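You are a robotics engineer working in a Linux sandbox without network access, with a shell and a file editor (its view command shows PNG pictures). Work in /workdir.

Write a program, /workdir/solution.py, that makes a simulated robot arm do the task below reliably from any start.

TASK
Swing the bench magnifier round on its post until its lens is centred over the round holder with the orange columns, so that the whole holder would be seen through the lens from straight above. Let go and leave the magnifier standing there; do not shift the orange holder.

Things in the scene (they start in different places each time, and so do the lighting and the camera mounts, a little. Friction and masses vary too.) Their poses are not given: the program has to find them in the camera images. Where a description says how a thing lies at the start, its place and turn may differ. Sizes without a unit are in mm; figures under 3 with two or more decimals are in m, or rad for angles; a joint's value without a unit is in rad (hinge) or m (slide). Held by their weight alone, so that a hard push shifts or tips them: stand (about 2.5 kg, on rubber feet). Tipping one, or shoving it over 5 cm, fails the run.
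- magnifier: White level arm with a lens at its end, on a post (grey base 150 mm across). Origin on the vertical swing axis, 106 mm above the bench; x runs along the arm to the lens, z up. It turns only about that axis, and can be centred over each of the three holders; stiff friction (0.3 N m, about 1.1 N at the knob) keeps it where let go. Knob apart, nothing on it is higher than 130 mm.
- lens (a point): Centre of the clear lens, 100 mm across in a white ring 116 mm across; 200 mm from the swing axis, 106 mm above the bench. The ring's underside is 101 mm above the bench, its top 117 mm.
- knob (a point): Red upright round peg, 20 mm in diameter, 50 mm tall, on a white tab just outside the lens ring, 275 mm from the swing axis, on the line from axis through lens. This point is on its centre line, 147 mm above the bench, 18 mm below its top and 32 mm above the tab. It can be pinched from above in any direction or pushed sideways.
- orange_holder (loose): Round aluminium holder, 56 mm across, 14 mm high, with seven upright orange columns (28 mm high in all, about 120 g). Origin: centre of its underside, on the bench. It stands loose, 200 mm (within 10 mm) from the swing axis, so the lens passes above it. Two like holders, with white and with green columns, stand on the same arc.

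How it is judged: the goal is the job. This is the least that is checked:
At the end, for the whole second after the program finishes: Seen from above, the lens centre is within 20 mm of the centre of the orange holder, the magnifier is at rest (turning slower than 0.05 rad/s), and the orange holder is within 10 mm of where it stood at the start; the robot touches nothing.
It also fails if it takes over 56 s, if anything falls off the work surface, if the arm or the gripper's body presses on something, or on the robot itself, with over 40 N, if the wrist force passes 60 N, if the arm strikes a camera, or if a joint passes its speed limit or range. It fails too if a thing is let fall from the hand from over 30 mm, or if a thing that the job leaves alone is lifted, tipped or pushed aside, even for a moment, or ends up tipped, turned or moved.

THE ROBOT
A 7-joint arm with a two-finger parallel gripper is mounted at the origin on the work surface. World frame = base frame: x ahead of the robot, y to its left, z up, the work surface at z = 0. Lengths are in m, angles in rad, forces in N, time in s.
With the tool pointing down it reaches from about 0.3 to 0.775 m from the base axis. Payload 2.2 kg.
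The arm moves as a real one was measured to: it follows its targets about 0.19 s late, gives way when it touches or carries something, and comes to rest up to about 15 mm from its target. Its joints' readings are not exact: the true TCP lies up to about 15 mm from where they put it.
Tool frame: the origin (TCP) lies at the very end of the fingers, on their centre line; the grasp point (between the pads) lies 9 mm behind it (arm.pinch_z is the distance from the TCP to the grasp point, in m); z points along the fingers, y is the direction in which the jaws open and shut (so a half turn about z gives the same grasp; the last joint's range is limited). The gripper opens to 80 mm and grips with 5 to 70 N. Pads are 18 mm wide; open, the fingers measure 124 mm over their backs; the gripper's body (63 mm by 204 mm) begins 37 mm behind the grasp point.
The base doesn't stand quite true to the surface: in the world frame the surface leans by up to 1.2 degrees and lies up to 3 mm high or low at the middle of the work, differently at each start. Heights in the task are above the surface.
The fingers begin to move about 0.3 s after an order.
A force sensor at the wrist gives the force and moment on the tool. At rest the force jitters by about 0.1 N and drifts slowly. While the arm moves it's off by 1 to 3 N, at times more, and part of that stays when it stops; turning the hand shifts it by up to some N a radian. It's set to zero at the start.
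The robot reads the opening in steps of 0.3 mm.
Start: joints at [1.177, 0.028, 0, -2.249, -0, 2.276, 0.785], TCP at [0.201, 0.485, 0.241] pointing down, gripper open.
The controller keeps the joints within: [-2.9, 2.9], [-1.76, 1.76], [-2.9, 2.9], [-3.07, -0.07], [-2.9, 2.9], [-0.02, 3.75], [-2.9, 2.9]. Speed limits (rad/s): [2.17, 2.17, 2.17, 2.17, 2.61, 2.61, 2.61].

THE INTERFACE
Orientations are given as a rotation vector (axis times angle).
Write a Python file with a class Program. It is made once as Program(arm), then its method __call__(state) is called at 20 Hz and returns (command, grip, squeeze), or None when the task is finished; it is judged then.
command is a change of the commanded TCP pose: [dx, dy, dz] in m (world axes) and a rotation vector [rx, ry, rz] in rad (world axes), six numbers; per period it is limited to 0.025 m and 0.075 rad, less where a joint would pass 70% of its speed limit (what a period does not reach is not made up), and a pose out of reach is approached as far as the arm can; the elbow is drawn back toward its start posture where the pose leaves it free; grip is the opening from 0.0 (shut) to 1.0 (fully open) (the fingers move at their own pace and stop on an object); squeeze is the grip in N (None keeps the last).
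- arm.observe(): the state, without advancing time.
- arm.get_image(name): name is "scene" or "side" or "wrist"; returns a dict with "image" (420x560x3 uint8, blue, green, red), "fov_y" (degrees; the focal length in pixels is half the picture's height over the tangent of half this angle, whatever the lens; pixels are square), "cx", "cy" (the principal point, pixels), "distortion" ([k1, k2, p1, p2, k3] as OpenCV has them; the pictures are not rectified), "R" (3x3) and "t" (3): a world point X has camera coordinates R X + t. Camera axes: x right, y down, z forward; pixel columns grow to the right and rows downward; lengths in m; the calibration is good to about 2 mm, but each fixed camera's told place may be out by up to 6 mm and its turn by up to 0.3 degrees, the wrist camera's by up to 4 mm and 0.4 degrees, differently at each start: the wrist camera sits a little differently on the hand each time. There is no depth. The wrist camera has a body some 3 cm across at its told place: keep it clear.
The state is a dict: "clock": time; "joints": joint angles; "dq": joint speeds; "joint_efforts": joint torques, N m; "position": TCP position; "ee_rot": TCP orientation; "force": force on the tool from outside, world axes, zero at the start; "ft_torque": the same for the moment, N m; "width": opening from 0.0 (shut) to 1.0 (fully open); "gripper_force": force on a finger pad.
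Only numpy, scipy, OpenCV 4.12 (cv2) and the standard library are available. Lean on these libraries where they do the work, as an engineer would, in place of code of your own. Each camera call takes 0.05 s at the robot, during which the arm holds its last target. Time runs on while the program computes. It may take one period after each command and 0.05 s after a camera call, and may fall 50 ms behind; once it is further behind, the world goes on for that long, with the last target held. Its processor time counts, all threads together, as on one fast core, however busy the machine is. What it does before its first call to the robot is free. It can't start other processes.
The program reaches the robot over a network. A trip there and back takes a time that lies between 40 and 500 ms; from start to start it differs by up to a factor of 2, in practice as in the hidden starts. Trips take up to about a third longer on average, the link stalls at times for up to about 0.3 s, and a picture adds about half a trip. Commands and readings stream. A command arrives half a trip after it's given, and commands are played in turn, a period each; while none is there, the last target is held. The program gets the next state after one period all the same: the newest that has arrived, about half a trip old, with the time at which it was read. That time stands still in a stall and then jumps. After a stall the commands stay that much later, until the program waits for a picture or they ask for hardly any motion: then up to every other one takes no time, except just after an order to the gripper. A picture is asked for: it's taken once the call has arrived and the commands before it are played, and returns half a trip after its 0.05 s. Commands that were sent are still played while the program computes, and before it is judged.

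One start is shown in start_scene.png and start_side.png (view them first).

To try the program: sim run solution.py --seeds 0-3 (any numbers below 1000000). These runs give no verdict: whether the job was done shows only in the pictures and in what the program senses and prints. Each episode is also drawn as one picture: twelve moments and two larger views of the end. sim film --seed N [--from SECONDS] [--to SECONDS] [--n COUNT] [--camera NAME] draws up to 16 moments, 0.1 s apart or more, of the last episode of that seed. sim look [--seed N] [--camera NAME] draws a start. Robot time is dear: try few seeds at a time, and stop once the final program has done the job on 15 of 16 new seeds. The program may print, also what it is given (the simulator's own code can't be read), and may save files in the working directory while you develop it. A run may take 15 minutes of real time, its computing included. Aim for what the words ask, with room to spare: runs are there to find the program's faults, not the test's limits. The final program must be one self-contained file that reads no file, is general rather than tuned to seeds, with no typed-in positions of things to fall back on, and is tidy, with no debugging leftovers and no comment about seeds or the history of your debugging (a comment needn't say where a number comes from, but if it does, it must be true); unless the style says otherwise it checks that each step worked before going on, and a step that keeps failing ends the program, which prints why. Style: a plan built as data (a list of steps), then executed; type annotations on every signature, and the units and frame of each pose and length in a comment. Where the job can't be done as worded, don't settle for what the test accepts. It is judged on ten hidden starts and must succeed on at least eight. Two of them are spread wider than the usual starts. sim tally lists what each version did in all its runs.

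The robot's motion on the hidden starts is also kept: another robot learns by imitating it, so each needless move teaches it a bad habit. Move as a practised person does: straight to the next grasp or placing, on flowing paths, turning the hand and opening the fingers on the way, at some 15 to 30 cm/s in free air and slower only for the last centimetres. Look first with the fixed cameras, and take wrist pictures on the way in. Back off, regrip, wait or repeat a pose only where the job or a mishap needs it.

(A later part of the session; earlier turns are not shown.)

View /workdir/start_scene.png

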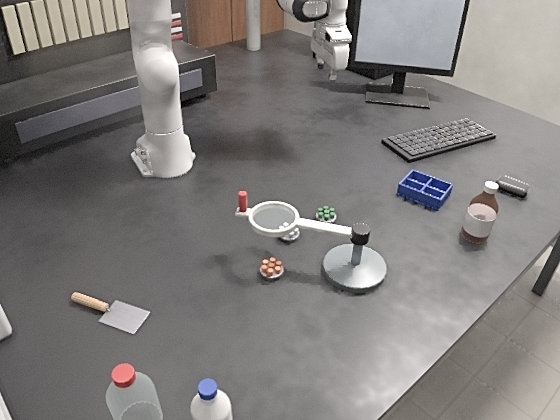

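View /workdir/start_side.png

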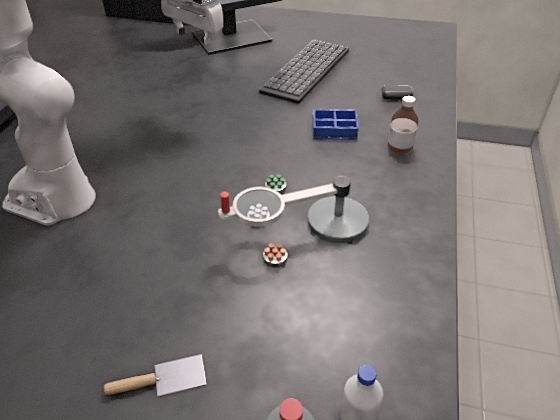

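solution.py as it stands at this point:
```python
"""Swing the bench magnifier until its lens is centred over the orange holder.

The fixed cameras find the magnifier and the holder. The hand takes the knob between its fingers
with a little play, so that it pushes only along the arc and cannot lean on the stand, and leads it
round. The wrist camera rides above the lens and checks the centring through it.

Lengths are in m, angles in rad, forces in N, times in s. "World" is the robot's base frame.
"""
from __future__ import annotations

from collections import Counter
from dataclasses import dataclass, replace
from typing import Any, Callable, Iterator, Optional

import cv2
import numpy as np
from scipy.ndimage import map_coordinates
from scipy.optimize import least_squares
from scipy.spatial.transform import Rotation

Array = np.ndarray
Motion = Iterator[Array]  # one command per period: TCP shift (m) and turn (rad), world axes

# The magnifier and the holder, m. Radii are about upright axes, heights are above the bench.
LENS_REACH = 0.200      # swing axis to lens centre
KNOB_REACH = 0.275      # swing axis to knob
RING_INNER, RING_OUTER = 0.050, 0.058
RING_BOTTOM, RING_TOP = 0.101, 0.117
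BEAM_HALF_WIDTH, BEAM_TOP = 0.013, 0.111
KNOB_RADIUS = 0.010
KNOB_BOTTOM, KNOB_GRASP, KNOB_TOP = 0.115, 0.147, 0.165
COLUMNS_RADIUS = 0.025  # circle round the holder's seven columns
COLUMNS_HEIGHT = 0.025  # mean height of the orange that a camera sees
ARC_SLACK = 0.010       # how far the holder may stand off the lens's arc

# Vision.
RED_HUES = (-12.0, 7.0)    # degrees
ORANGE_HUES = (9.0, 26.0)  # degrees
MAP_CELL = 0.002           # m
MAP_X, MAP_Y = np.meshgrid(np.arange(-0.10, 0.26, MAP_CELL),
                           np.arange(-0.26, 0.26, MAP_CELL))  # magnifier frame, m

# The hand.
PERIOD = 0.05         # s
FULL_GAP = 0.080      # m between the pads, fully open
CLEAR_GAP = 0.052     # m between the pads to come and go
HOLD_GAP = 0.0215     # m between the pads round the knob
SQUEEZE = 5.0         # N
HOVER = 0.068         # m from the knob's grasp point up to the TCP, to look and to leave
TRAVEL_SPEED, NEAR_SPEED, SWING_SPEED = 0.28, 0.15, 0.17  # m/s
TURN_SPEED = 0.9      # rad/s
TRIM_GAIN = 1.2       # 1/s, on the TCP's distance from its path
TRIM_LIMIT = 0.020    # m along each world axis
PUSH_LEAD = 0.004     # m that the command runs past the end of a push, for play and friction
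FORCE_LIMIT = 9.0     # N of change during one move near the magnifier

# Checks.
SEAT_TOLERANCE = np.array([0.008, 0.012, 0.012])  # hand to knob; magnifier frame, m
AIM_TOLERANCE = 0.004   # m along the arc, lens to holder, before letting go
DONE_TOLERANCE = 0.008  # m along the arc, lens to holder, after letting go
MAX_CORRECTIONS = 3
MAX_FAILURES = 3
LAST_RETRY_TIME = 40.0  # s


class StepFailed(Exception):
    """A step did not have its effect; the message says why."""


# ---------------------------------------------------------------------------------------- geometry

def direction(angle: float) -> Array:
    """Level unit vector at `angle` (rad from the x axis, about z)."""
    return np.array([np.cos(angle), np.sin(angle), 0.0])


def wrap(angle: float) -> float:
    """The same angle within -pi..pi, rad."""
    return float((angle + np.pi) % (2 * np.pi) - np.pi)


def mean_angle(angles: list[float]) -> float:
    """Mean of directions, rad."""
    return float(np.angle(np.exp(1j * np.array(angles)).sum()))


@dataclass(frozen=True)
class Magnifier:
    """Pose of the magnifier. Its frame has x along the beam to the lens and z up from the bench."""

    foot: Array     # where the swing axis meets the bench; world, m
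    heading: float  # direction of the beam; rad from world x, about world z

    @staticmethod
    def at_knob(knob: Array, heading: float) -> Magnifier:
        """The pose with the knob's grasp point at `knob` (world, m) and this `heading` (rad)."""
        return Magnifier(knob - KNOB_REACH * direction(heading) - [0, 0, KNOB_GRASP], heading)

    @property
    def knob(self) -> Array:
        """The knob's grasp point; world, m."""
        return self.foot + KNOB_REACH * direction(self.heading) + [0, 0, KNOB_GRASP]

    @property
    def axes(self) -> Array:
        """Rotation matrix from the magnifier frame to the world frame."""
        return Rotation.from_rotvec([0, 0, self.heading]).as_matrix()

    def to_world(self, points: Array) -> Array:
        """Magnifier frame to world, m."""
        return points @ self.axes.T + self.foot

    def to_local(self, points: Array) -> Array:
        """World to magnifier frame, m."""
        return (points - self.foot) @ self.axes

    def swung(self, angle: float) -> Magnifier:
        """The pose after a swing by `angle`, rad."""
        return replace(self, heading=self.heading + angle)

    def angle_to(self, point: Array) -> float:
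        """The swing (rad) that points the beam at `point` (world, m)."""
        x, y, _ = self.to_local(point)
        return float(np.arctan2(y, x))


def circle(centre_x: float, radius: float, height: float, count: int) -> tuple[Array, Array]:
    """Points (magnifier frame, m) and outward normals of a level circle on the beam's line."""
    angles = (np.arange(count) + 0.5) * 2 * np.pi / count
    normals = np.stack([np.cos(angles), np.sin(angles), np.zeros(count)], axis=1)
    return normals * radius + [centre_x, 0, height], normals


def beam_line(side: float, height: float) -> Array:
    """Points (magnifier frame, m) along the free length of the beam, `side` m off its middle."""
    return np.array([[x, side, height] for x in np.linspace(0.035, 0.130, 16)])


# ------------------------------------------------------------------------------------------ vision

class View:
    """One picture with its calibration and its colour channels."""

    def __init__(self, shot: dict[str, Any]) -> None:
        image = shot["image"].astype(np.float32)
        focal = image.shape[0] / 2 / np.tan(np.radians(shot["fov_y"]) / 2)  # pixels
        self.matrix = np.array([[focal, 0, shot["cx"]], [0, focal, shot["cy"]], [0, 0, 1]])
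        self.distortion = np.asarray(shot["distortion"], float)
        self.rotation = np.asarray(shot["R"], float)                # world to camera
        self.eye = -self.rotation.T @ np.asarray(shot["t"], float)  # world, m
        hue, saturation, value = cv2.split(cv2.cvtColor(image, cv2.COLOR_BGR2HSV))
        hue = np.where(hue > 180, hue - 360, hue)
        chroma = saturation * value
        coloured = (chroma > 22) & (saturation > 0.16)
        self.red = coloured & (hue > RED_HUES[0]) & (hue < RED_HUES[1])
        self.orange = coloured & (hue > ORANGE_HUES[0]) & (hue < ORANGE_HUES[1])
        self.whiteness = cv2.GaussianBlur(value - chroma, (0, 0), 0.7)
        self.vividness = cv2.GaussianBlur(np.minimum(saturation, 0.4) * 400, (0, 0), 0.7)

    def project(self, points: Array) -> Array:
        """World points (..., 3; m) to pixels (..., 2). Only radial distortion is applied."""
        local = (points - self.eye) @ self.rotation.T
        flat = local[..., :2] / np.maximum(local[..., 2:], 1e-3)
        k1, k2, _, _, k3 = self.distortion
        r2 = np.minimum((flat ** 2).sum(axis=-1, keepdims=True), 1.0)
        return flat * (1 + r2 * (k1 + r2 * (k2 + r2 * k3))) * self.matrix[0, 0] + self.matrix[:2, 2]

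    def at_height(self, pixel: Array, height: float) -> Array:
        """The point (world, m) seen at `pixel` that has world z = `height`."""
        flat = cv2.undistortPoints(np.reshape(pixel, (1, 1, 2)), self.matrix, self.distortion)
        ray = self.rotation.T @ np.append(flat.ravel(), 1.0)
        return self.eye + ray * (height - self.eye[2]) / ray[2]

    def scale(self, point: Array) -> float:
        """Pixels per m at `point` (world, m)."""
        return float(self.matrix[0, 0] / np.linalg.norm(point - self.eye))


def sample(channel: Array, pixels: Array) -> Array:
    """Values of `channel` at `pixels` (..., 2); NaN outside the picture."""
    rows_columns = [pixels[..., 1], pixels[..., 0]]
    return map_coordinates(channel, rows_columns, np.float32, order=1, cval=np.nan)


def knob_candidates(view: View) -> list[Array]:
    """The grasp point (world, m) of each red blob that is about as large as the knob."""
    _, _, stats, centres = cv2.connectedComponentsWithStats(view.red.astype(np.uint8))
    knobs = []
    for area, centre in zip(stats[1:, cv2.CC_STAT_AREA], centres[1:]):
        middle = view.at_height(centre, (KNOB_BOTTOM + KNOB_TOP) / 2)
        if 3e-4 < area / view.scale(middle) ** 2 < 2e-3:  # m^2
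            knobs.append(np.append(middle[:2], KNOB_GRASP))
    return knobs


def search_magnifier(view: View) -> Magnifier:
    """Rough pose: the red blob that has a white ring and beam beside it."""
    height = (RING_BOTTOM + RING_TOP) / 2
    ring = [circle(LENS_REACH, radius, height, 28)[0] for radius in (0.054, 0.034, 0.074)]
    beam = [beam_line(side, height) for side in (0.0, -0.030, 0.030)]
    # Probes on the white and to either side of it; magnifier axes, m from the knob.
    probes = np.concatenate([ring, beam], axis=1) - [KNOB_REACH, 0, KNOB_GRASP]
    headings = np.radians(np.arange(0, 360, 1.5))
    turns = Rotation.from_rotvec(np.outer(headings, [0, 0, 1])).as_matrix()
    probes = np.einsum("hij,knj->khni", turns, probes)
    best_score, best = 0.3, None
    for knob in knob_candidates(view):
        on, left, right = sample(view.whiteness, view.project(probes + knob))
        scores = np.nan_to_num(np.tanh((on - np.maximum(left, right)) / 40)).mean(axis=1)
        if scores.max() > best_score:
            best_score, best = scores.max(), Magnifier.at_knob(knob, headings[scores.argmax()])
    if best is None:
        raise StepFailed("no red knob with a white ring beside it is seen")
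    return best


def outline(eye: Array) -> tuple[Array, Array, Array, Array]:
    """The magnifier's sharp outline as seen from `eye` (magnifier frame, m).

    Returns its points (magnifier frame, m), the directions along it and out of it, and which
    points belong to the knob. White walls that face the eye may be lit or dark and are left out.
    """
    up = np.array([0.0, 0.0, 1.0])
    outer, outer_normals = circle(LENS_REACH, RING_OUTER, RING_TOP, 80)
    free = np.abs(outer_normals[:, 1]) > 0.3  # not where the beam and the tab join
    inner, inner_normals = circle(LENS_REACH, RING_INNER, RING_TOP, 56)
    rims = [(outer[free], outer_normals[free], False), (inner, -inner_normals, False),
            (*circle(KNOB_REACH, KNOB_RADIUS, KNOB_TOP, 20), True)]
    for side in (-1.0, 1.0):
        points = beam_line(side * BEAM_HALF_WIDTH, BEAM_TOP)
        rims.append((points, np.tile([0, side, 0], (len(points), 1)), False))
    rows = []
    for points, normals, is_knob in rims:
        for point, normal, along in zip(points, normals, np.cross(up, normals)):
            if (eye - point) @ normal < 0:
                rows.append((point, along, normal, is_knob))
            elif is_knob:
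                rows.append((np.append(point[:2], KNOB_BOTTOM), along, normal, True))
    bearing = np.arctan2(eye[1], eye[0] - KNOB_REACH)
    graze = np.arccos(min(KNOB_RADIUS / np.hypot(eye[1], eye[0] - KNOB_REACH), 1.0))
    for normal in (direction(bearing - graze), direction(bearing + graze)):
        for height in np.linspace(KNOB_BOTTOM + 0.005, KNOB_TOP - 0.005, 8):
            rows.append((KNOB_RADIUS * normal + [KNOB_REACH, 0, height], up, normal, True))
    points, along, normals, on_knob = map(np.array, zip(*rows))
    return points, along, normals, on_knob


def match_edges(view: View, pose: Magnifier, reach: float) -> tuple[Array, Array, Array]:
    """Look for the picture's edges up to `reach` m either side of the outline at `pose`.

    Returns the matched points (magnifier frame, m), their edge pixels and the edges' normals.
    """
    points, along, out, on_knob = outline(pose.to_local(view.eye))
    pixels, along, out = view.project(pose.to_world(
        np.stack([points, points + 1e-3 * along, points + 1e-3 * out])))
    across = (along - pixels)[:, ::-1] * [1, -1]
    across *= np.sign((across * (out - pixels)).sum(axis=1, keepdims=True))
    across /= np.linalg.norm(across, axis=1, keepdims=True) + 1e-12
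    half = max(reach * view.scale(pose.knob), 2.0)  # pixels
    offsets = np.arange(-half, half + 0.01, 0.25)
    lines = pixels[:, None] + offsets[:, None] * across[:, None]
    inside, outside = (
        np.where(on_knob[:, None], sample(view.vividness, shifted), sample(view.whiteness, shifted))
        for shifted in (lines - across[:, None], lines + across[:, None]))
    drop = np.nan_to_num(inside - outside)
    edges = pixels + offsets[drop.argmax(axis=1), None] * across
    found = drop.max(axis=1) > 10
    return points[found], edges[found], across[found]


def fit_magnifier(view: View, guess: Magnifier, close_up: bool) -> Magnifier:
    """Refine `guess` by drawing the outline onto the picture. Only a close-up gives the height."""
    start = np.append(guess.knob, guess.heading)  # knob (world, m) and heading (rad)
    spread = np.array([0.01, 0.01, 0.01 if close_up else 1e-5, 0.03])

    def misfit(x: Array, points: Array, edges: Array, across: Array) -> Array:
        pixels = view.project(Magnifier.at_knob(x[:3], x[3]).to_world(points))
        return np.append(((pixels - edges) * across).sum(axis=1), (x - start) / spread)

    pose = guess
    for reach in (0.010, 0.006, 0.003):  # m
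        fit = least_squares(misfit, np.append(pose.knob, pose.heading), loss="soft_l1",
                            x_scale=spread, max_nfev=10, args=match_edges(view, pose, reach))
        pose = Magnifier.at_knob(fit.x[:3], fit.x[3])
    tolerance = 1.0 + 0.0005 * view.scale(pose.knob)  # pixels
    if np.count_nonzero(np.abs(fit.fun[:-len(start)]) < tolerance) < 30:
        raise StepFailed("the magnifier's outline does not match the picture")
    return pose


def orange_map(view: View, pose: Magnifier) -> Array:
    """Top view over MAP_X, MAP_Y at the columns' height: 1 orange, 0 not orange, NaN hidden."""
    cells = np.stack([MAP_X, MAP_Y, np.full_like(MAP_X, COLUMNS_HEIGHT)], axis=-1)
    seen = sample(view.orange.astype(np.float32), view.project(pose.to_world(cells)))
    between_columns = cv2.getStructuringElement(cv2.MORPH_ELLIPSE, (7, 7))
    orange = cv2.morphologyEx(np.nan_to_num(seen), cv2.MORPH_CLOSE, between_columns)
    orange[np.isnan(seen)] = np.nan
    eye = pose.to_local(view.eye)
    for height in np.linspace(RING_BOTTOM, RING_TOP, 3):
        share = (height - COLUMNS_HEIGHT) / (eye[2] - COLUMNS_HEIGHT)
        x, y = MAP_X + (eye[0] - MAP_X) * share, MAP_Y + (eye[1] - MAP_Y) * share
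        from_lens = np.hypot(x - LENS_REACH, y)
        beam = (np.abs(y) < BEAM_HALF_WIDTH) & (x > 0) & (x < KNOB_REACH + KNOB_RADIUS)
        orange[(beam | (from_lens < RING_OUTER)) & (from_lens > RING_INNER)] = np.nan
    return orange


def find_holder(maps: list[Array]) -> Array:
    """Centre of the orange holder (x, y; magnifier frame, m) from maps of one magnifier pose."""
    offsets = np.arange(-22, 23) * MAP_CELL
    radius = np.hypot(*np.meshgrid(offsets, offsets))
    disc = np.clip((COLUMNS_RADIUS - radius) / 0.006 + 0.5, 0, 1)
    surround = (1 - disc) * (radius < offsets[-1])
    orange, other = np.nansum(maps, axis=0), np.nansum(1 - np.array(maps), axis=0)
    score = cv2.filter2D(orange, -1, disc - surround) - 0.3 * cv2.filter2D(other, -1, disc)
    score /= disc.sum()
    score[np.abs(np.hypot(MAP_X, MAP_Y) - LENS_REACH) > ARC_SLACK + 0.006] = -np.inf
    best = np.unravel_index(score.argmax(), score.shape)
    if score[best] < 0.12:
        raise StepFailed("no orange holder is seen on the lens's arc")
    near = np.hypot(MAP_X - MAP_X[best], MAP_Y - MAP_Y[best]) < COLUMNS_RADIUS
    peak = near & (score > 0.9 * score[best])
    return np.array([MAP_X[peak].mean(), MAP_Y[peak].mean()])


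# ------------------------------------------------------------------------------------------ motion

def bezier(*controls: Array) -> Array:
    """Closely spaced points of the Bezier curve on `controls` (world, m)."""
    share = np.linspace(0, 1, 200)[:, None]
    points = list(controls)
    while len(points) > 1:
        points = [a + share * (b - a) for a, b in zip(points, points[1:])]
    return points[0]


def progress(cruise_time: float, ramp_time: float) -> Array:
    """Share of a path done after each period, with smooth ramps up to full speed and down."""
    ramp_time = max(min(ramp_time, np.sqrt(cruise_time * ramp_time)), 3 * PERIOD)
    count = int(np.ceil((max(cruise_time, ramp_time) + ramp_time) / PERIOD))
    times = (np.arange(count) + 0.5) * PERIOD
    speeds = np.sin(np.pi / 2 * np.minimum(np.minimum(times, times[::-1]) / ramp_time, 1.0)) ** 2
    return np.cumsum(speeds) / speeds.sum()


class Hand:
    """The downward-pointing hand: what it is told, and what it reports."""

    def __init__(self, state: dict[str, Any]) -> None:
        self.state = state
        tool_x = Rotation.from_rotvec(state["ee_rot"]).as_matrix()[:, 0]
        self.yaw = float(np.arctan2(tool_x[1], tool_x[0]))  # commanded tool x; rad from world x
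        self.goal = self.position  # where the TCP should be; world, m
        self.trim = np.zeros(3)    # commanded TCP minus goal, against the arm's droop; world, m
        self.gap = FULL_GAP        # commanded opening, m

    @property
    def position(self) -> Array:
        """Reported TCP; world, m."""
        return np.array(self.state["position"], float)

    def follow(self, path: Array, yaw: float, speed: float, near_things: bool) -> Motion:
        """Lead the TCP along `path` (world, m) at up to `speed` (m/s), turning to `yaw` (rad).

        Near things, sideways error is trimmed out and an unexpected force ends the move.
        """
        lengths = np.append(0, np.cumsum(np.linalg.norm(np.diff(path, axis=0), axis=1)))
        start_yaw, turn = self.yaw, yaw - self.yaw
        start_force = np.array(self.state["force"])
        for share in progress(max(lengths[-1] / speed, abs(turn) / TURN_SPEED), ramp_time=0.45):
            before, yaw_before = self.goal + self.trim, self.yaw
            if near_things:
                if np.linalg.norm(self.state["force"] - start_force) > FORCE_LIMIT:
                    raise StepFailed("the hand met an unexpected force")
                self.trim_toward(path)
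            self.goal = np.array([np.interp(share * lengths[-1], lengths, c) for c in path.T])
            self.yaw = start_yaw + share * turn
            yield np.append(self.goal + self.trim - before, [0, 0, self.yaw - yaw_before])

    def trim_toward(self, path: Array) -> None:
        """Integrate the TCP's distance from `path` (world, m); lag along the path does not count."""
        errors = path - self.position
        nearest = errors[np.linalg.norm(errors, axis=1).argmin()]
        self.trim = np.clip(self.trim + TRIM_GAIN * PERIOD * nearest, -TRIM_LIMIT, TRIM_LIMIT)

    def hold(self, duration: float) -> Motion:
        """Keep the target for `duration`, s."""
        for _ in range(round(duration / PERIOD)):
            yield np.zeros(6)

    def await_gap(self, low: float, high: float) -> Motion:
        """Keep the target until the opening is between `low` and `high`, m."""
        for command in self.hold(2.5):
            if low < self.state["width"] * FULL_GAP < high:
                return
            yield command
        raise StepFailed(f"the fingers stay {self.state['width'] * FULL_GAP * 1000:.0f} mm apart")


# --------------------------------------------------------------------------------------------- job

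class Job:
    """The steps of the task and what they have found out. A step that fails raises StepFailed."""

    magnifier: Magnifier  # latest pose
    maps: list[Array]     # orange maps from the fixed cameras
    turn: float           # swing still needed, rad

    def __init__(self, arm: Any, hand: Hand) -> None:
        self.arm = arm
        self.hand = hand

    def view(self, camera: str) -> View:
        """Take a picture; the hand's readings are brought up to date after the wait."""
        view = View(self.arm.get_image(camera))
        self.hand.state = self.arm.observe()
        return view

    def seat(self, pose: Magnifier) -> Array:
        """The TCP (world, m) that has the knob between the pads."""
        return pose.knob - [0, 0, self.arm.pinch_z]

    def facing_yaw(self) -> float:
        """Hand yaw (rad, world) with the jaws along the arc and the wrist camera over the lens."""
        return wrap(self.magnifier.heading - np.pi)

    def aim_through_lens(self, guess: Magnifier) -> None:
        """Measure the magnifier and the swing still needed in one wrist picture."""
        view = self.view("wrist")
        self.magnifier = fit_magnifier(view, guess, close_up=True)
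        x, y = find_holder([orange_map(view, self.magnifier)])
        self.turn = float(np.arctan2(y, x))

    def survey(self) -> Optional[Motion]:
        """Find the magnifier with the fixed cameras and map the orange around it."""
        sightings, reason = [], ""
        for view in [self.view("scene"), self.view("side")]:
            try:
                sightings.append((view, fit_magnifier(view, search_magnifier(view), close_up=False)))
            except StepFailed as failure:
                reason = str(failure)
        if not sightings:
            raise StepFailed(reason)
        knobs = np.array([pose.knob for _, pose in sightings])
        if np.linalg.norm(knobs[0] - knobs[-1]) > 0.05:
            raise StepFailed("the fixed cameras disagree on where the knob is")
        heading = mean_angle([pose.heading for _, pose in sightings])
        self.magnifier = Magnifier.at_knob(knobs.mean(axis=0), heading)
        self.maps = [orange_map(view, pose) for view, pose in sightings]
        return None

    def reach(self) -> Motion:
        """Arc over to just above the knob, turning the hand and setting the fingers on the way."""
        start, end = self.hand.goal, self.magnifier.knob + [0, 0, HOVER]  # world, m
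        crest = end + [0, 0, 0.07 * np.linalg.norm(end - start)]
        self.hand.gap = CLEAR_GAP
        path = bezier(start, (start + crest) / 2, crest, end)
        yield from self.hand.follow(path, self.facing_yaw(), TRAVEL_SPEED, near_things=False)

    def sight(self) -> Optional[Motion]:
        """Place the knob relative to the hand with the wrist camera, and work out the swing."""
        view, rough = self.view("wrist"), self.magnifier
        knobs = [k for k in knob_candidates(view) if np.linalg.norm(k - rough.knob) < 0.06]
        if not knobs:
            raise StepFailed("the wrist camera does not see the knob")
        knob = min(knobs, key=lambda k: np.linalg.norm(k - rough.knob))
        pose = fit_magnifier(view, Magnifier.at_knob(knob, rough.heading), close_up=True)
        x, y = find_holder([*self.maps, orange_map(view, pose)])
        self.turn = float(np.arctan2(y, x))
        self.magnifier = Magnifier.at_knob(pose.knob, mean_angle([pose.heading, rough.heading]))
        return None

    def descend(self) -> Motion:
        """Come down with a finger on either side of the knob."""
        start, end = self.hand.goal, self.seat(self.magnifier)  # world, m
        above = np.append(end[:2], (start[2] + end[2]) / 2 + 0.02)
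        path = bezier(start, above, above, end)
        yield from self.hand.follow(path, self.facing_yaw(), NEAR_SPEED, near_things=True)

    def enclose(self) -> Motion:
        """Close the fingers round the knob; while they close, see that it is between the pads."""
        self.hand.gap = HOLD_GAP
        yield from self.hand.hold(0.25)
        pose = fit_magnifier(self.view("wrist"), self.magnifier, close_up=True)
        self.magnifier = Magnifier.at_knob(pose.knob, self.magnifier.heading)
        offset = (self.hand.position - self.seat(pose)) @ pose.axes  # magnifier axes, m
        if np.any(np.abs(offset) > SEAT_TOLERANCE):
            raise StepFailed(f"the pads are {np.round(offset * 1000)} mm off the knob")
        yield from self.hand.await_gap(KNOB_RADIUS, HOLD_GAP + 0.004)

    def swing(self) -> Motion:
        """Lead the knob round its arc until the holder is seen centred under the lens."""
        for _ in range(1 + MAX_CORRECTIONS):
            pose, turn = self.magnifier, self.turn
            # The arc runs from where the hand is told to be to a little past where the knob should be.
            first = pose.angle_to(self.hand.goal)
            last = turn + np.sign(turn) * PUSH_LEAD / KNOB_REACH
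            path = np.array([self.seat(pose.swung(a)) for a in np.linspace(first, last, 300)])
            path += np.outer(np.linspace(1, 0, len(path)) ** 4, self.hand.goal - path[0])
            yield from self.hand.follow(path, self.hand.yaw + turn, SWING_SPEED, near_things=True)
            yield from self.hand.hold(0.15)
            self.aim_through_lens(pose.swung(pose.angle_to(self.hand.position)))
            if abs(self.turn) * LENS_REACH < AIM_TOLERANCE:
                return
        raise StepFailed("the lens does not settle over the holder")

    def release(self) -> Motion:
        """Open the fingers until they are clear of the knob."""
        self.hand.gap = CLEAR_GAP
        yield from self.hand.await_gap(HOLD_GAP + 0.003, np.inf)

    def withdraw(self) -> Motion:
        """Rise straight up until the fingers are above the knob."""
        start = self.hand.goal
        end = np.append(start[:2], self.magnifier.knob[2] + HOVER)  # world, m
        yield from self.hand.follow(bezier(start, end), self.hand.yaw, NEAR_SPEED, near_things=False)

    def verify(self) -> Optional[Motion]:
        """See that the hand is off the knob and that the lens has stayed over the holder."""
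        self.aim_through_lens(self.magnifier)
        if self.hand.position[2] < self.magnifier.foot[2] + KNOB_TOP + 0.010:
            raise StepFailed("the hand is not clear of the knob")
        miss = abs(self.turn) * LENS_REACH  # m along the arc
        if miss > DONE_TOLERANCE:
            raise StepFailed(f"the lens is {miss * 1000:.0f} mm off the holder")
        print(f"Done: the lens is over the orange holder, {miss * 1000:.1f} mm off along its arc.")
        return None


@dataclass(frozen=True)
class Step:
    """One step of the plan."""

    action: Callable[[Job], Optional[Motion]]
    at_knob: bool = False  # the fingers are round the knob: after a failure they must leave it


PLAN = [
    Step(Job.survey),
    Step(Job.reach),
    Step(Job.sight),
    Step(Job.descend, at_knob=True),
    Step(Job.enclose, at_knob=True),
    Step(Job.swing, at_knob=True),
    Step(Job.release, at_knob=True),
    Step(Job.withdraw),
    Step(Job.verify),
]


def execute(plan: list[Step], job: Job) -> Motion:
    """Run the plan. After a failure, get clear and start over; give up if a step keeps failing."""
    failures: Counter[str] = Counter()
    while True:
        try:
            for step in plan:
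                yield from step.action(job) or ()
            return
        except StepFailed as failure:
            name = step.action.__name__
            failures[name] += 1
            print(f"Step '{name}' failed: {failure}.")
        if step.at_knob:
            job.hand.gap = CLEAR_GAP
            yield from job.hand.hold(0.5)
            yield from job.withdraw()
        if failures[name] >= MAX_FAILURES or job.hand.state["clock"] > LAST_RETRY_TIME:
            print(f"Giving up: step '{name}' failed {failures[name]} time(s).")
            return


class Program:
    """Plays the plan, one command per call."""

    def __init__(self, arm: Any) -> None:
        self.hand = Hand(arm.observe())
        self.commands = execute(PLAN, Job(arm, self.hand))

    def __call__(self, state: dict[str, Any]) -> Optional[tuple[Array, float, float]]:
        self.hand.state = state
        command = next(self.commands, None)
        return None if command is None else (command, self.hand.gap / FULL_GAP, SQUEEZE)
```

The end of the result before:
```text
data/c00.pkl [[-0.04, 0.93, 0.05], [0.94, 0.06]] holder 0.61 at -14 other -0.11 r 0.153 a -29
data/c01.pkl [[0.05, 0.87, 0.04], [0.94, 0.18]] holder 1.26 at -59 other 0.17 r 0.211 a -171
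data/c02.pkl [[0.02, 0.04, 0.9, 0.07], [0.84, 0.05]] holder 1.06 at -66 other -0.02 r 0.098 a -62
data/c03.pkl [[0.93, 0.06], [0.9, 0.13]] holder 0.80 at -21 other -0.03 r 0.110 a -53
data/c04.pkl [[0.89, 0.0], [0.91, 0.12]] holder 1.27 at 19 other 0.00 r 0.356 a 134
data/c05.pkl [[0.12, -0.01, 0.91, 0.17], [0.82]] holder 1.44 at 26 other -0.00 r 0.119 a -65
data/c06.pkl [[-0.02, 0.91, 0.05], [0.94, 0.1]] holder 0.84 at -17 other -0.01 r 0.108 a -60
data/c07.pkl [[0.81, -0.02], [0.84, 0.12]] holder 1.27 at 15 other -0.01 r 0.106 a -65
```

```bash
cd /workdir; python3 - <<'E'
s=open('solution.py').read()
def r(a,b):
    global s
    assert s.count(a)==1,a
    s=s.replace(a,b)
r("best_score, best = 0.3, None","best_score, best = 0.45, None")
r("score[best] < 0.12","score[best] < 0.2")
r("AIM_TOLERANCE = 0.004 ","AIM_TOLERANCE = 0.006 ")
r("DONE_TOLERANCE = 0.008","DONE_TOLERANCE = 0.010")
r('''        """Come down with a finger on either side of the knob."""''','''        """Come down with a finger on either side of the knob, starting to close on arrival."""''')
r('''        yield from self.hand.follow(path, self.facing_yaw(), NEAR_SPEED, near_things=True)

''','''        for command in self.hand.follow(path, self.facing_yaw(), NEAR_SPEED, near_things=True):
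            if self.hand.goal[2] < end[2] + 0.006:
                self.hand.gap = HOLD_GAP
            yield command

''')
r('''"""Close the fingers round the knob; while they close, see that it is between the pads."""
        self.hand.gap = HOLD_GAP
        yield from self.hand.hold(0.25)''','''"""While the fingers close round the knob, see that it is between the pads."""
        yield from self.hand.hold(0.15)''')
r('''        """Open the fingers until they are clear of the knob."""''','''        """Open the fingers and wait until they have left the knob."""''')
r('''    def hold(self''','''    def hold(self''')
open('solution.py','w').write(s)
E
sh mkdev.sh; (cat dev.py; cat <<'E'
_s=Job.sight;_n=[0]
def sight(job):
    _s(job);_n[0]+=1
    if _n[0]==1: job.magnifier=Magnifier.at_knob(job.magnifier.knob+0.013*direction(job.magnifier.heading),job.magnifier.heading)
    if _n[0]==2: job.turn+=0.12
PLAN[2]=Step(sight)
E
) > fault.py; sim run fault.py --seeds 4-5
```

```text
seed 4: ran (15.87 s)
  peaks (forces smoothed over 0.04 s; joint_speed as a share of its limit): {'wrist_N': 2.3, 'joint_speed': 0.36}
  printed:
    survey 0.55 knob [456.6 -47.3 147. ] h 2.946 turn 0.000 hand [ 353.1 -472.5  103.8] trim [0. 0. 0.]
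    sight 3.45 knob [457.5 -57.3 148.1] h 2.940 turn 0.324 hand [ 9.1 -4.8 78.8] trim [0. 0. 0.]
    Step 'enclose' failed: the pads are [10.  2. -1.] mm off the knob.
    survey 7.03 knob [456.7 -47.6 147. ] h 2.945 turn 0.324 hand [-10.8   5.5  75.2] trim [ 4.   1.4 -0.7]
    sight 7.69 knob [470.  -60.  148.9] h 2.939 turn 0.443 hand [  5.5 -11.7  73.4] trim [ 4.   1.4 -0.7]
    enclose 9.26 knob [469.8 -57.9 149.2] h 2.939 turn 0.443 hand [ 2.   4.5 -3.1] trim [-0.8 -1.5 -2.3]
    swing 12.06 knob [ 465.2 -152.2  149.1] h 3.284 turn -0.022 hand [-6.2 -2.  -4.1] trim [ 1.5 -1.  -0.5]
    Done: the lens is over the orange holder, 3.2 mm off along its arc.
    verify 13.94 knob [ 464.7 -153.2  148.5] h 3.272 turn -0.016 hand [-6.  -7.9 73.9] trim [ 1.5 -1.  -0.5]
    id 26678 wrist pics 7
seed 5: ran (14.81 s)
  peaks (forces smoothed over 0.04 s; joint_speed as a share of its limit): {'wrist_N': 2.39, 'joint_speed': 0.33}
  printed:
    survey 0.50 knob [468.3  68.  147. ] h -2.844 turn 0.000 hand [ 132.3 -476.6  103.8] trim [0. 0. 0.]
    sight 3.01 knob [467.6  54.8 147.7] h -2.861 turn 0.451 hand [ 3.7 -9.9 81.9] trim [0. 0. 0.]
    Step 'enclose' failed: the pads are [11.  3. -1.] mm off the knob.
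    survey 6.34 knob [470.1  63.7 147. ] h -2.820 turn 0.451 hand [-2.6  6.5 72.5] trim [ 2.5  2.1 -1.6]
    sight 6.90 knob [480.4  56.7 147.8] h -2.844 turn 0.552 hand [  3.7 -11.2  71.8] trim [ 2.5  2.1 -1.6]
    enclose 8.43 knob [479.7  58.8 147.8] h -2.844 turn 0.552 hand [ 1.1  4.  -1.1] trim [ 2.6 -0.6 -0.7]
    swing 11.33 knob [538.3 -51.8 145.9] h -2.409 turn -0.027 hand [-5.  -3.4 -4.2] trim [ 3.3  0.7 -0.3]
    Done: the lens is over the orange holder, 3.3 mm off along its arc.
    verify 13.07 knob [537.1 -52.4 145.6] h -2.424 turn -0.016 hand [-7.  -6.8 74.2] trim [ 3.3  0.7 -0.3]
    id 33193 wrist pics 7
seed 4 drawn, picture: /workdir/pics/film_16_4.png
seed 5 drawn, picture: /workdir/pics/film_16_5.png
2 run
```

```bash
cd /workdir; python3 - <<'E'
s=open('solution.py').read()
def r(a,b):
    global s
    assert s.count(a)==1,a
    s=s.replace(a,b)
r("LAST_RETRY_TIME = 40.0","LAST_RETRY_TIME = 36.0")
r("""with a little play, so that it pushes only along the arc and cannot lean on the stand, and leads it
round. The wrist camera rides above the lens and checks the centring through it.""","""with a little play, so that it pushes along the arc without bearing down on the stand, and leads it
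round. The wrist camera rides above the lens and checks the centring through it.""")
r('''        knobs = [k for k in knob_candidates(view) if np.linalg.norm(k - rough.knob) < 0.06]
        if not knobs:
            raise StepFailed("the wrist camera does not see the knob")
        knob = min(knobs, key=lambda k: np.linalg.norm(k - rough.knob))
''','''        knobs = knob_candidates(view)                              # world, m
        distances = [np.linalg.norm(k - rough.knob) for k in knobs]  # m
        if min(distances, default=np.inf) > 0.06:
            raise StepFailed("the wrist camera does not see the knob")
        knob = knobs[np.argmin(distances)]
''')
r("knobs = knob_candidates(view)                              # world","knobs = knob_candidates(view)  # world")
r("for _, pose in sightings])\n        if np","for _, pose in sightings])  # world, m\n        if np")
r("            # The arc runs from where the hand is told to be to a little past where the knob should be.\n","            # The path (world, m) blends from the hand's goal into the arc and ends a little past it.\n")
r("and ends a little past it.","and overruns a little.")
r("        start = self.hand.goal\n","        start = self.hand.goal  # world, m\n")
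r("(start[2] + end[2]) / 2 + 0.02)\n","(start[2] + end[2]) / 2 + 0.02)  # world, m\n")
r("0.07 * np.linalg.norm(end - start)]\n","0.07 * np.linalg.norm(end - start)]  # world, m\n")
r('''"""Share of a path done after each period, with smooth ramps up to full speed and down."""''','''"""Share done after each period of a path that takes `cruise_time` s at full speed.

    The speed rises and falls smoothly over up to `ramp_time` s.
    """''')
r("    offsets = np.arange(-22, 23) * MAP_CELL\n","    offsets = np.arange(-22, 23) * MAP_CELL  # m\n")
open('solution.py','w').write(s)
E
sim run solution.py --seeds 100-107
```

```text
seed 100: ran (9.11 s)
  peaks (forces smoothed over 0.04 s; joint_speed as a share of its limit): {'wrist_N': 2.22, 'joint_speed': 0.34}
  printed:
    Done: the lens is over the orange holder, 2.3 mm off along its arc.
seed 101: ran (10.85 s)
  peaks (forces smoothed over 0.04 s; joint_speed as a share of its limit): {'wrist_N': 2.54, 'joint_speed': 0.38}
  printed:
    Done: the lens is over the orange holder, 4.1 mm off along its arc.
seed 102: ran (9.58 s, 0.06 s of it while the program computed)
  peaks (forces smoothed over 0.04 s; joint_speed as a share of its limit): {'wrist_N': 2.49, 'joint_speed': 0.36}
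  printed:
    Done: the lens is over the orange holder, 1.0 mm off along its arc.
seed 103: ran (12.68 s, 0.05 s of it while the program computed)
  peaks (forces smoothed over 0.04 s; joint_speed as a share of its limit): {'wrist_N': 2.3, 'joint_speed': 0.38}
  printed:
    Done: the lens is over the orange holder, 2.5 mm off along its arc.
seed 104: ran (10.06 s)
  peaks (forces smoothed over 0.04 s; joint_speed as a share of its limit): {'wrist_N': 2.3, 'joint_speed': 0.31}
  printed:
    Done: the lens is over the orange holder, 2.9 mm off along its arc.
seed 105: ran (11.37 s, 0.05 s of it while the program computed)
  peaks (forces smoothed over 0.04 s; joint_speed as a share of its limit): {'wrist_N': 2.55, 'joint_speed': 0.38}
  printed:
    Done: the lens is over the orange holder, 2.9 mm off along its arc.
seed 106: ran (10.72 s, 0.05 s of it while the program computed)
  peaks (forces smoothed over 0.04 s; joint_speed as a share of its limit): {'wrist_N': 2.36, 'joint_speed': 0.34}
  printed:
    Done: the lens is over the orange holder, 2.9 mm off along its arc.
seed 107: ran (10.21 s, 0.05 s of it while the program computed)
  peaks (forces smoothed over 0.04 s; joint_speed as a share of its limit): {'wrist_N': 2.39, 'joint_speed': 0.35}
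  printed:
    Done: the lens is over the orange holder, 3.1 mm off along its arc.
seed 100 drawn, picture: /workdir/pics/film_24_100.png
seed 101 drawn, picture: /workdir/pics/film_24_101.png
seed 102 drawn, picture: /workdir/pics/film_24_102.png
seed 103 drawn, picture: /workdir/pics/film_24_103.png
seed 104 drawn, picture: /workdir/pics/film_24_104.png
seed 105 drawn, picture: /workdir/pics/film_24_105.png
seed 106 drawn, picture: /workdir/pics/film_24_106.png
seed 107 drawn, picture: /workdir/pics/film_24_107.png
8 run
```

```bash
cd /workdir; cat > mo.py <<'E'
import cv2,numpy as np,glob,sys
T=[cv2.resize(cv2.imread(glob.glob('pics/film_*_%d.png'%s)[0])[675:],None,fx=.8,fy=.8,interpolation=cv2.INTER_AREA) for s in range(int(sys.argv[1]),int(sys.argv[1])+8)]
cv2.imwrite('pics/t.png',np.vstack([np.hstack(T[i:i+2]) for i in range(0,8,2)]))
E
python3 mo.py 100
```

View /workdir/pics/t.png

View /workdir/pics/film_24_103.png

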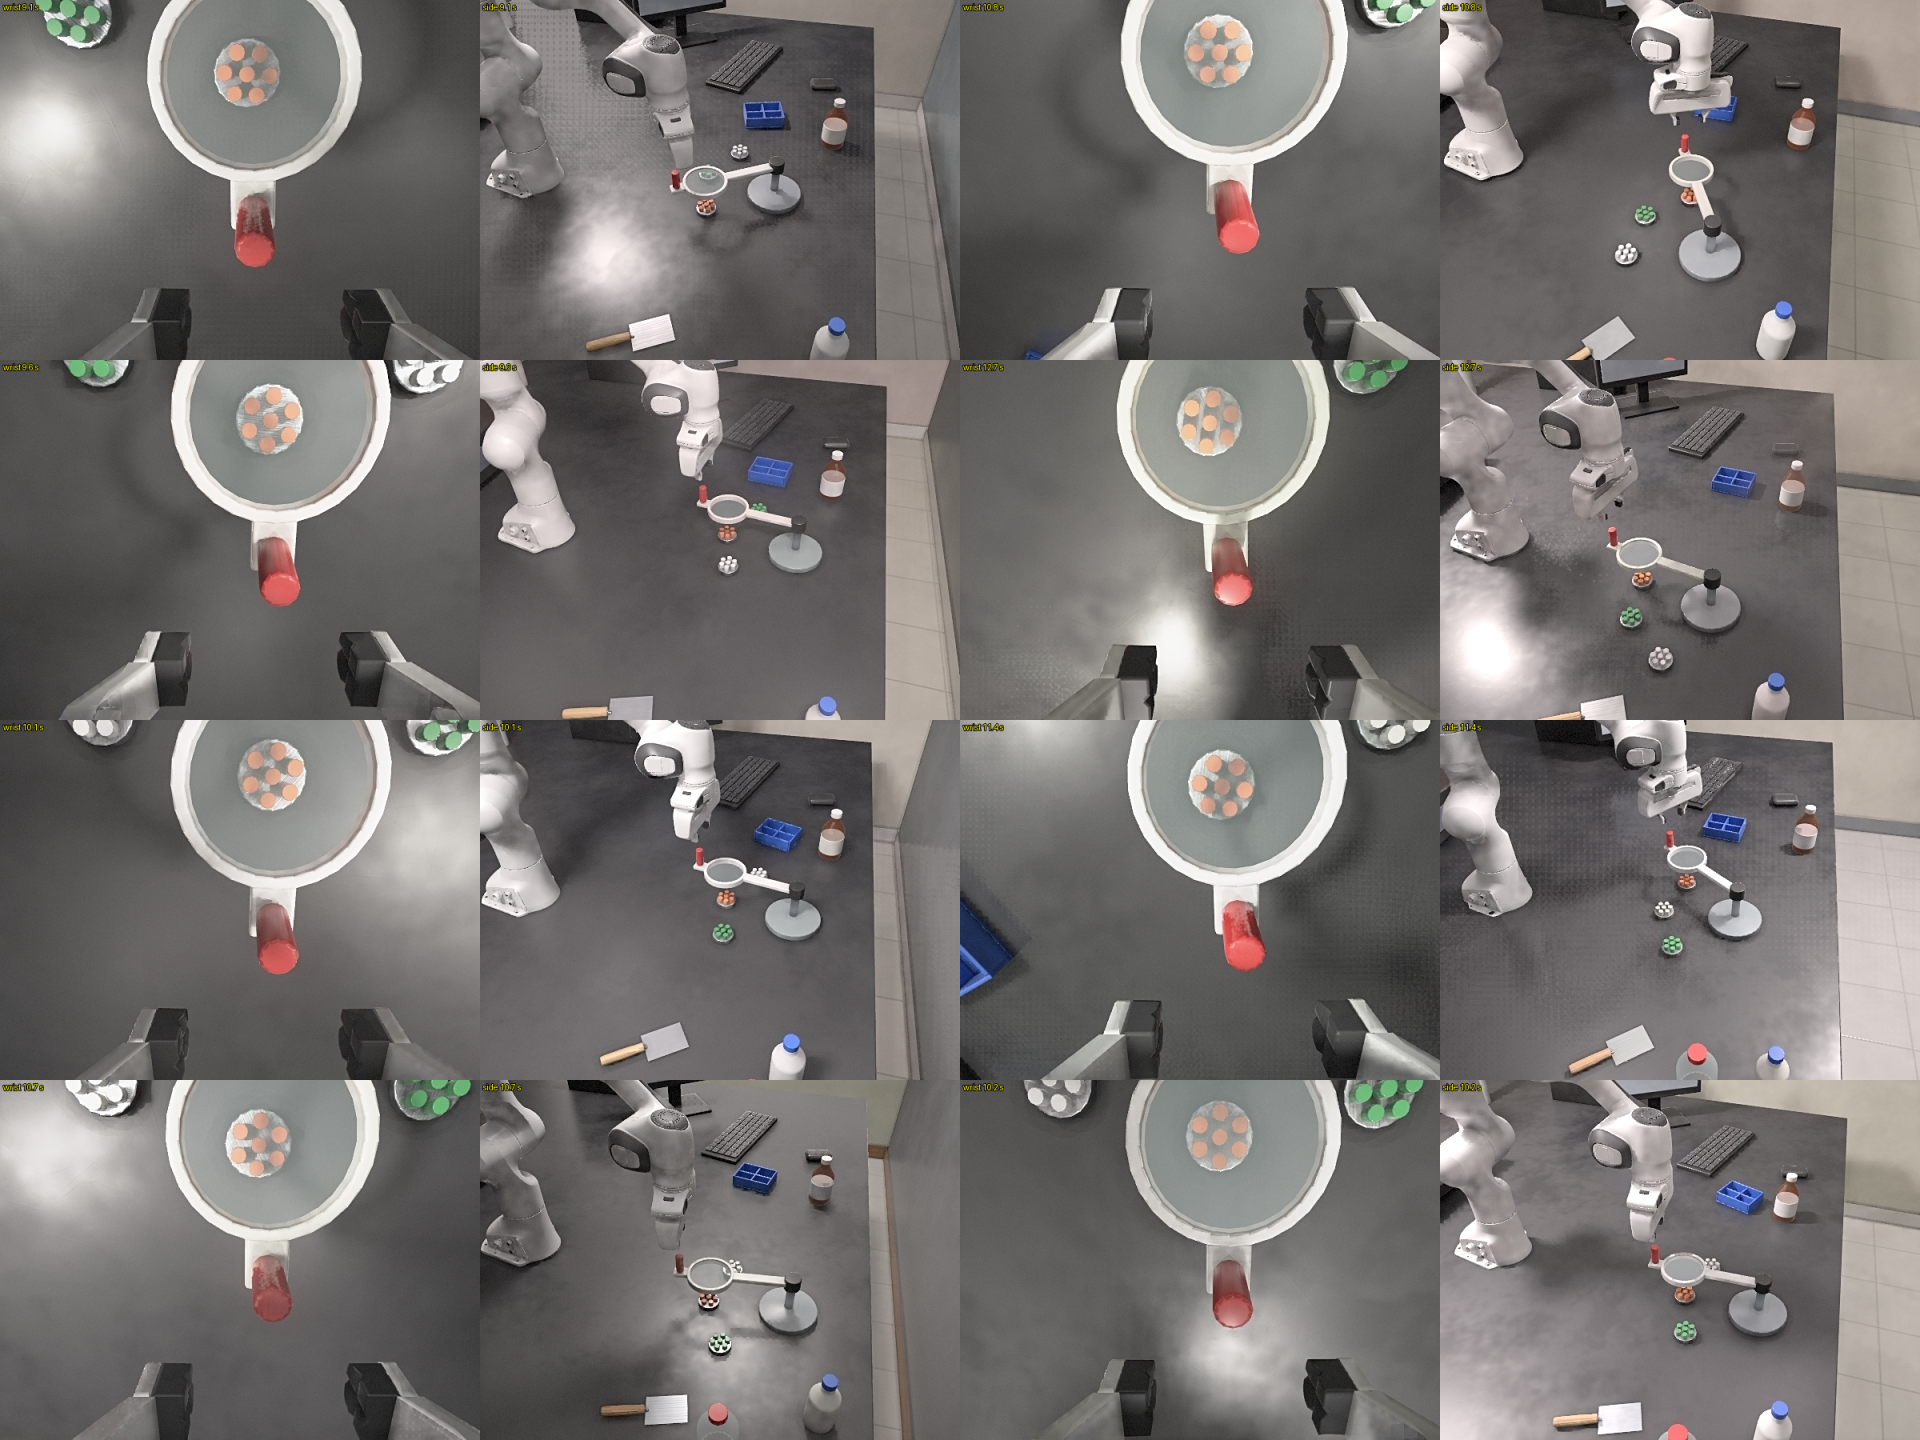

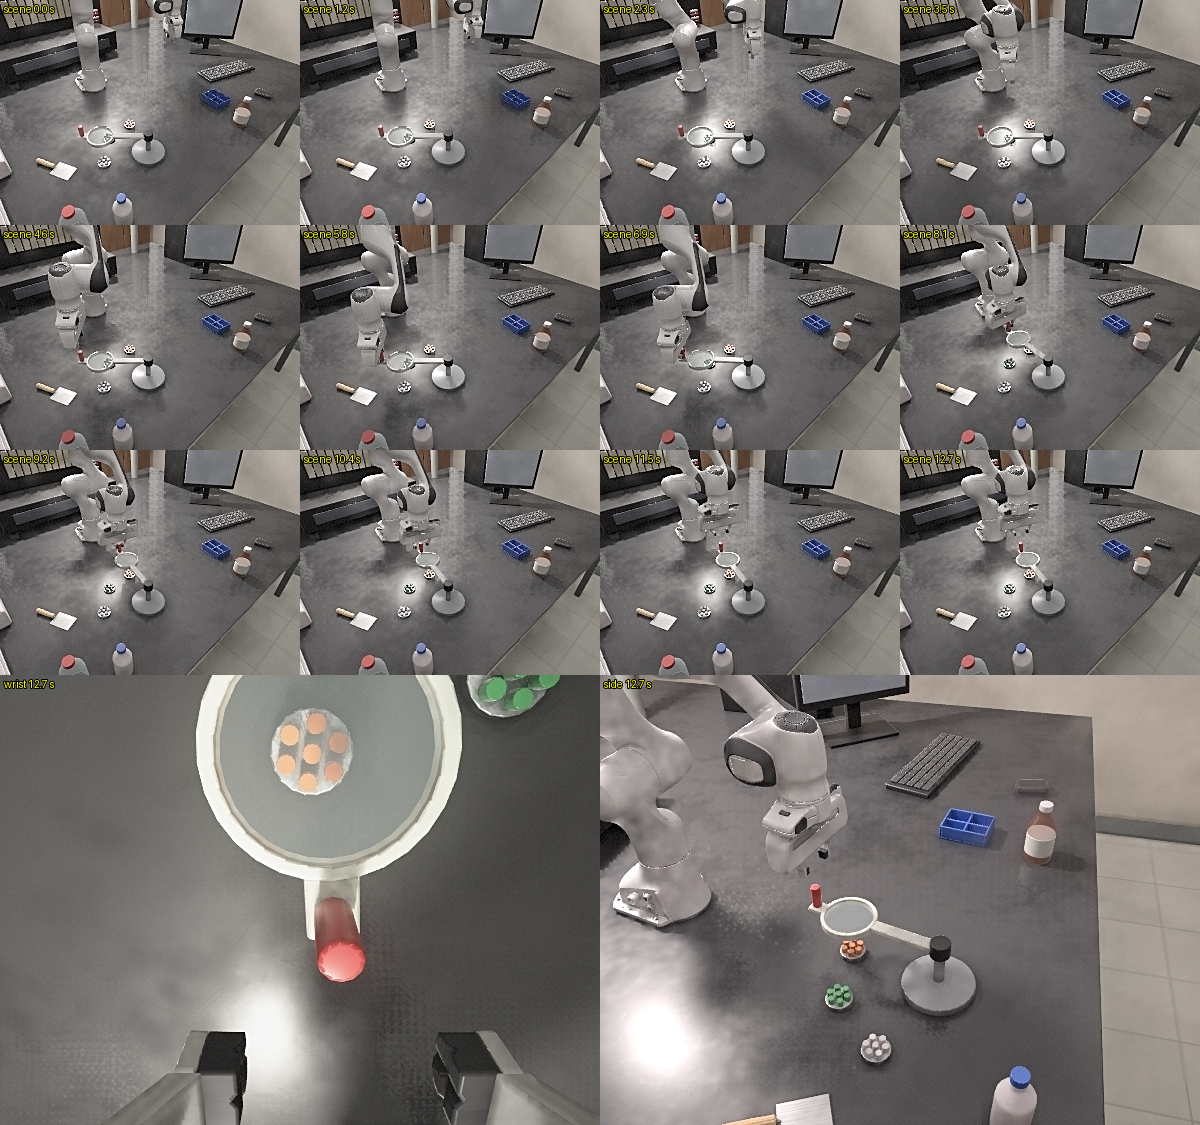

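```bash
cd /workdir; python3 - <<'E'
import cv2,numpy as np
for s in range(100,108):
    im=cv2.imread('pics/film_24_%d.png'%s)[690:830,230:420];h=cv2.cvtColor(im.astype(np.float32),cv2.COLOR_BGR2HSV)
    m=(h[...,1]>.2)&(h[...,0]<60);print(s,m.sum(),np.percentile(h[m][:,0],[5,25,50,75,95]).round(1),np.median(h[m][:,2]),(h[m][:,0]<26).mean().round(2))
E
```

```text
100 2309 [18.3 18.9 19.8 20.4 21.1] 209.0 1.0
101 2481 [18.4 19.5 21.  25.  28.5] 229.0 0.81
102 2313 [16.9 17.6 20.  22.  23.6] 221.0 1.0
103 2320 [21.1 22.3 26.7 29.1 30.4] 225.0 0.46
104 2453 [18.  18.7 19.6 21.8 24.2] 216.0 1.0
105 2227 [16.7 17.5 18.8 20.5 22.3] 216.0 1.0
106 2050 [15.5 16.4 17.4 20.6 22.1] 219.0 1.0
107 1977 [18.7 19.  19.4 20.  20.8] 205.0 1.0
```

```bash
cd /workdir; python3 - <<'E'
import cv2,numpy as np,pickle,glob
I=[]
for f in sorted(glob.glob('data/c*.pkl')):
    d=pickle.load(open(f,'rb'));I+=[(f,d[n]['image']) for n in('scene','side','wrist')]
for s in range(100,108):
    im=cv2.imread('pics/film_24_%d.png'%s);I+=[(s,im[675:,:600]),(s,im[675:,600:])]
for n,im in I:
    h=cv2.cvtColor(im.astype(np.float32),cv2.COLOR_BGR2HSV)[150:330,150:400];s=h[...,1];c=s*h[...,2]
    print(n,np.median(im.reshape(-1,3),0),'sat',np.percentile(s,[50,80]).round(2),'chroma',np.percentile(c,[50,80]).round())
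E
```

```text
data/c00.pkl [107. 109. 112.] sat [0.03 0.04] chroma [3. 4.]
data/c00.pkl [109. 108. 112.] sat [0.03 0.04] chroma [4. 5.]
data/c00.pkl [106. 107. 109.] sat [0.03 0.04] chroma [4. 4.]
data/c01.pkl [113. 113. 115.] sat [0.03 0.03] chroma [4. 4.]
data/c01.pkl [119. 118. 123.] sat [0.04 0.05] chroma [5. 6.]
data/c01.pkl [108. 109. 112.] sat [0.03 0.04] chroma [4. 4.]
data/c02.pkl [104. 103. 105.] sat [0.01 0.02] chroma [2. 2.]
data/c02.pkl [105. 104. 110.] sat [0.05 0.06] chroma [7. 9.]
data/c02.pkl [108. 109. 111.] sat [0.03 0.03] chroma [3. 4.]
data/c03.pkl [106. 106. 110.] sat [0.03 0.04] chroma [3. 4.]
data/c03.pkl [106. 107. 114.] sat [0.06 0.07] chroma [ 7. 10.]
data/c03.pkl [116. 117. 120.] sat [0.03 0.04] chroma [4. 5.]
data/c04.pkl [111. 112. 117.] sat [0.03 0.04] chroma [4. 5.]
data/c04.pkl [122. 120. 127.] sat [0.05 0.06] chroma [6. 7.]
data/c04.pkl [94. 95. 97.] sat [0.04 0.04] chroma [4. 6.]
data/c05.pkl [102. 103. 106.] sat [0.03 0.03] chroma [3. 4.]
data/c05.pkl [109. 109. 114.] sat [0.04 0.05] chroma [6. 7.]
data/c05.pkl [110. 112. 115.] sat [0.04 0.04] chroma [5. 5.]
data/c06.pkl [103. 102. 106.] sat [0.03 0.04] chroma [4. 4.]
data/c06.pkl [105. 103. 107.] sat [0.03 0.04] chroma [3. 4.]
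data/c06.pkl [107. 108. 109.] sat [0.02 0.02] chroma [2. 2.]
data/c07.pkl [111. 113. 118.] sat [0.03 0.04] chroma [4. 5.]
data/c07.pkl [106. 106. 113.] sat [0.06 0.06] chroma [6. 6.]
data/c07.pkl [92. 94. 97.] sat [0.05 0.05] chroma [5. 8.]
100 [93. 95. 98.] sat [0.04 0.05] chroma [4. 7.]
100 [107. 107. 110.] sat [0.04 0.05] chroma [5. 7.]
101 [95. 96. 97.] sat [0.03 0.04] chroma [3. 6.]
101 [ 98.  98. 103.] sat [0.05 0.06] chroma [5. 5.]
102 [90. 91. 93.] sat [0.03 0.04] chroma [3. 6.]
102 [94. 93. 98.] sat [0.05 0.06] chroma [4. 5.]
103 [103. 106. 109.] sat [0.06 0.1 ] chroma [ 8. 11.]
103 [117. 116. 122.] sat [0.05 0.06] chroma [6. 7.]
104 [ 98.  99. 103.] sat [0.04 0.05] chroma [4. 7.]
104 [102. 100. 104.] sat [0.03 0.04] chroma [3. 4.]
105 [91. 92. 92.] sat [0.02 0.03] chroma [2. 5.]
105 [115. 113. 118.] sat [0.04 0.05] chroma [4. 5.]
106 [104. 106. 109.] sat [0.03 0.04] chroma [3. 6.]
106 [106. 107. 111.] sat [0.04 0.04] chroma [5. 6.]
107 [101. 102. 104.] sat [0.03 0.04] chroma [3. 6.]
107 [125. 123. 129.] sat [0.05 0.06] chroma [5. 6.]
```

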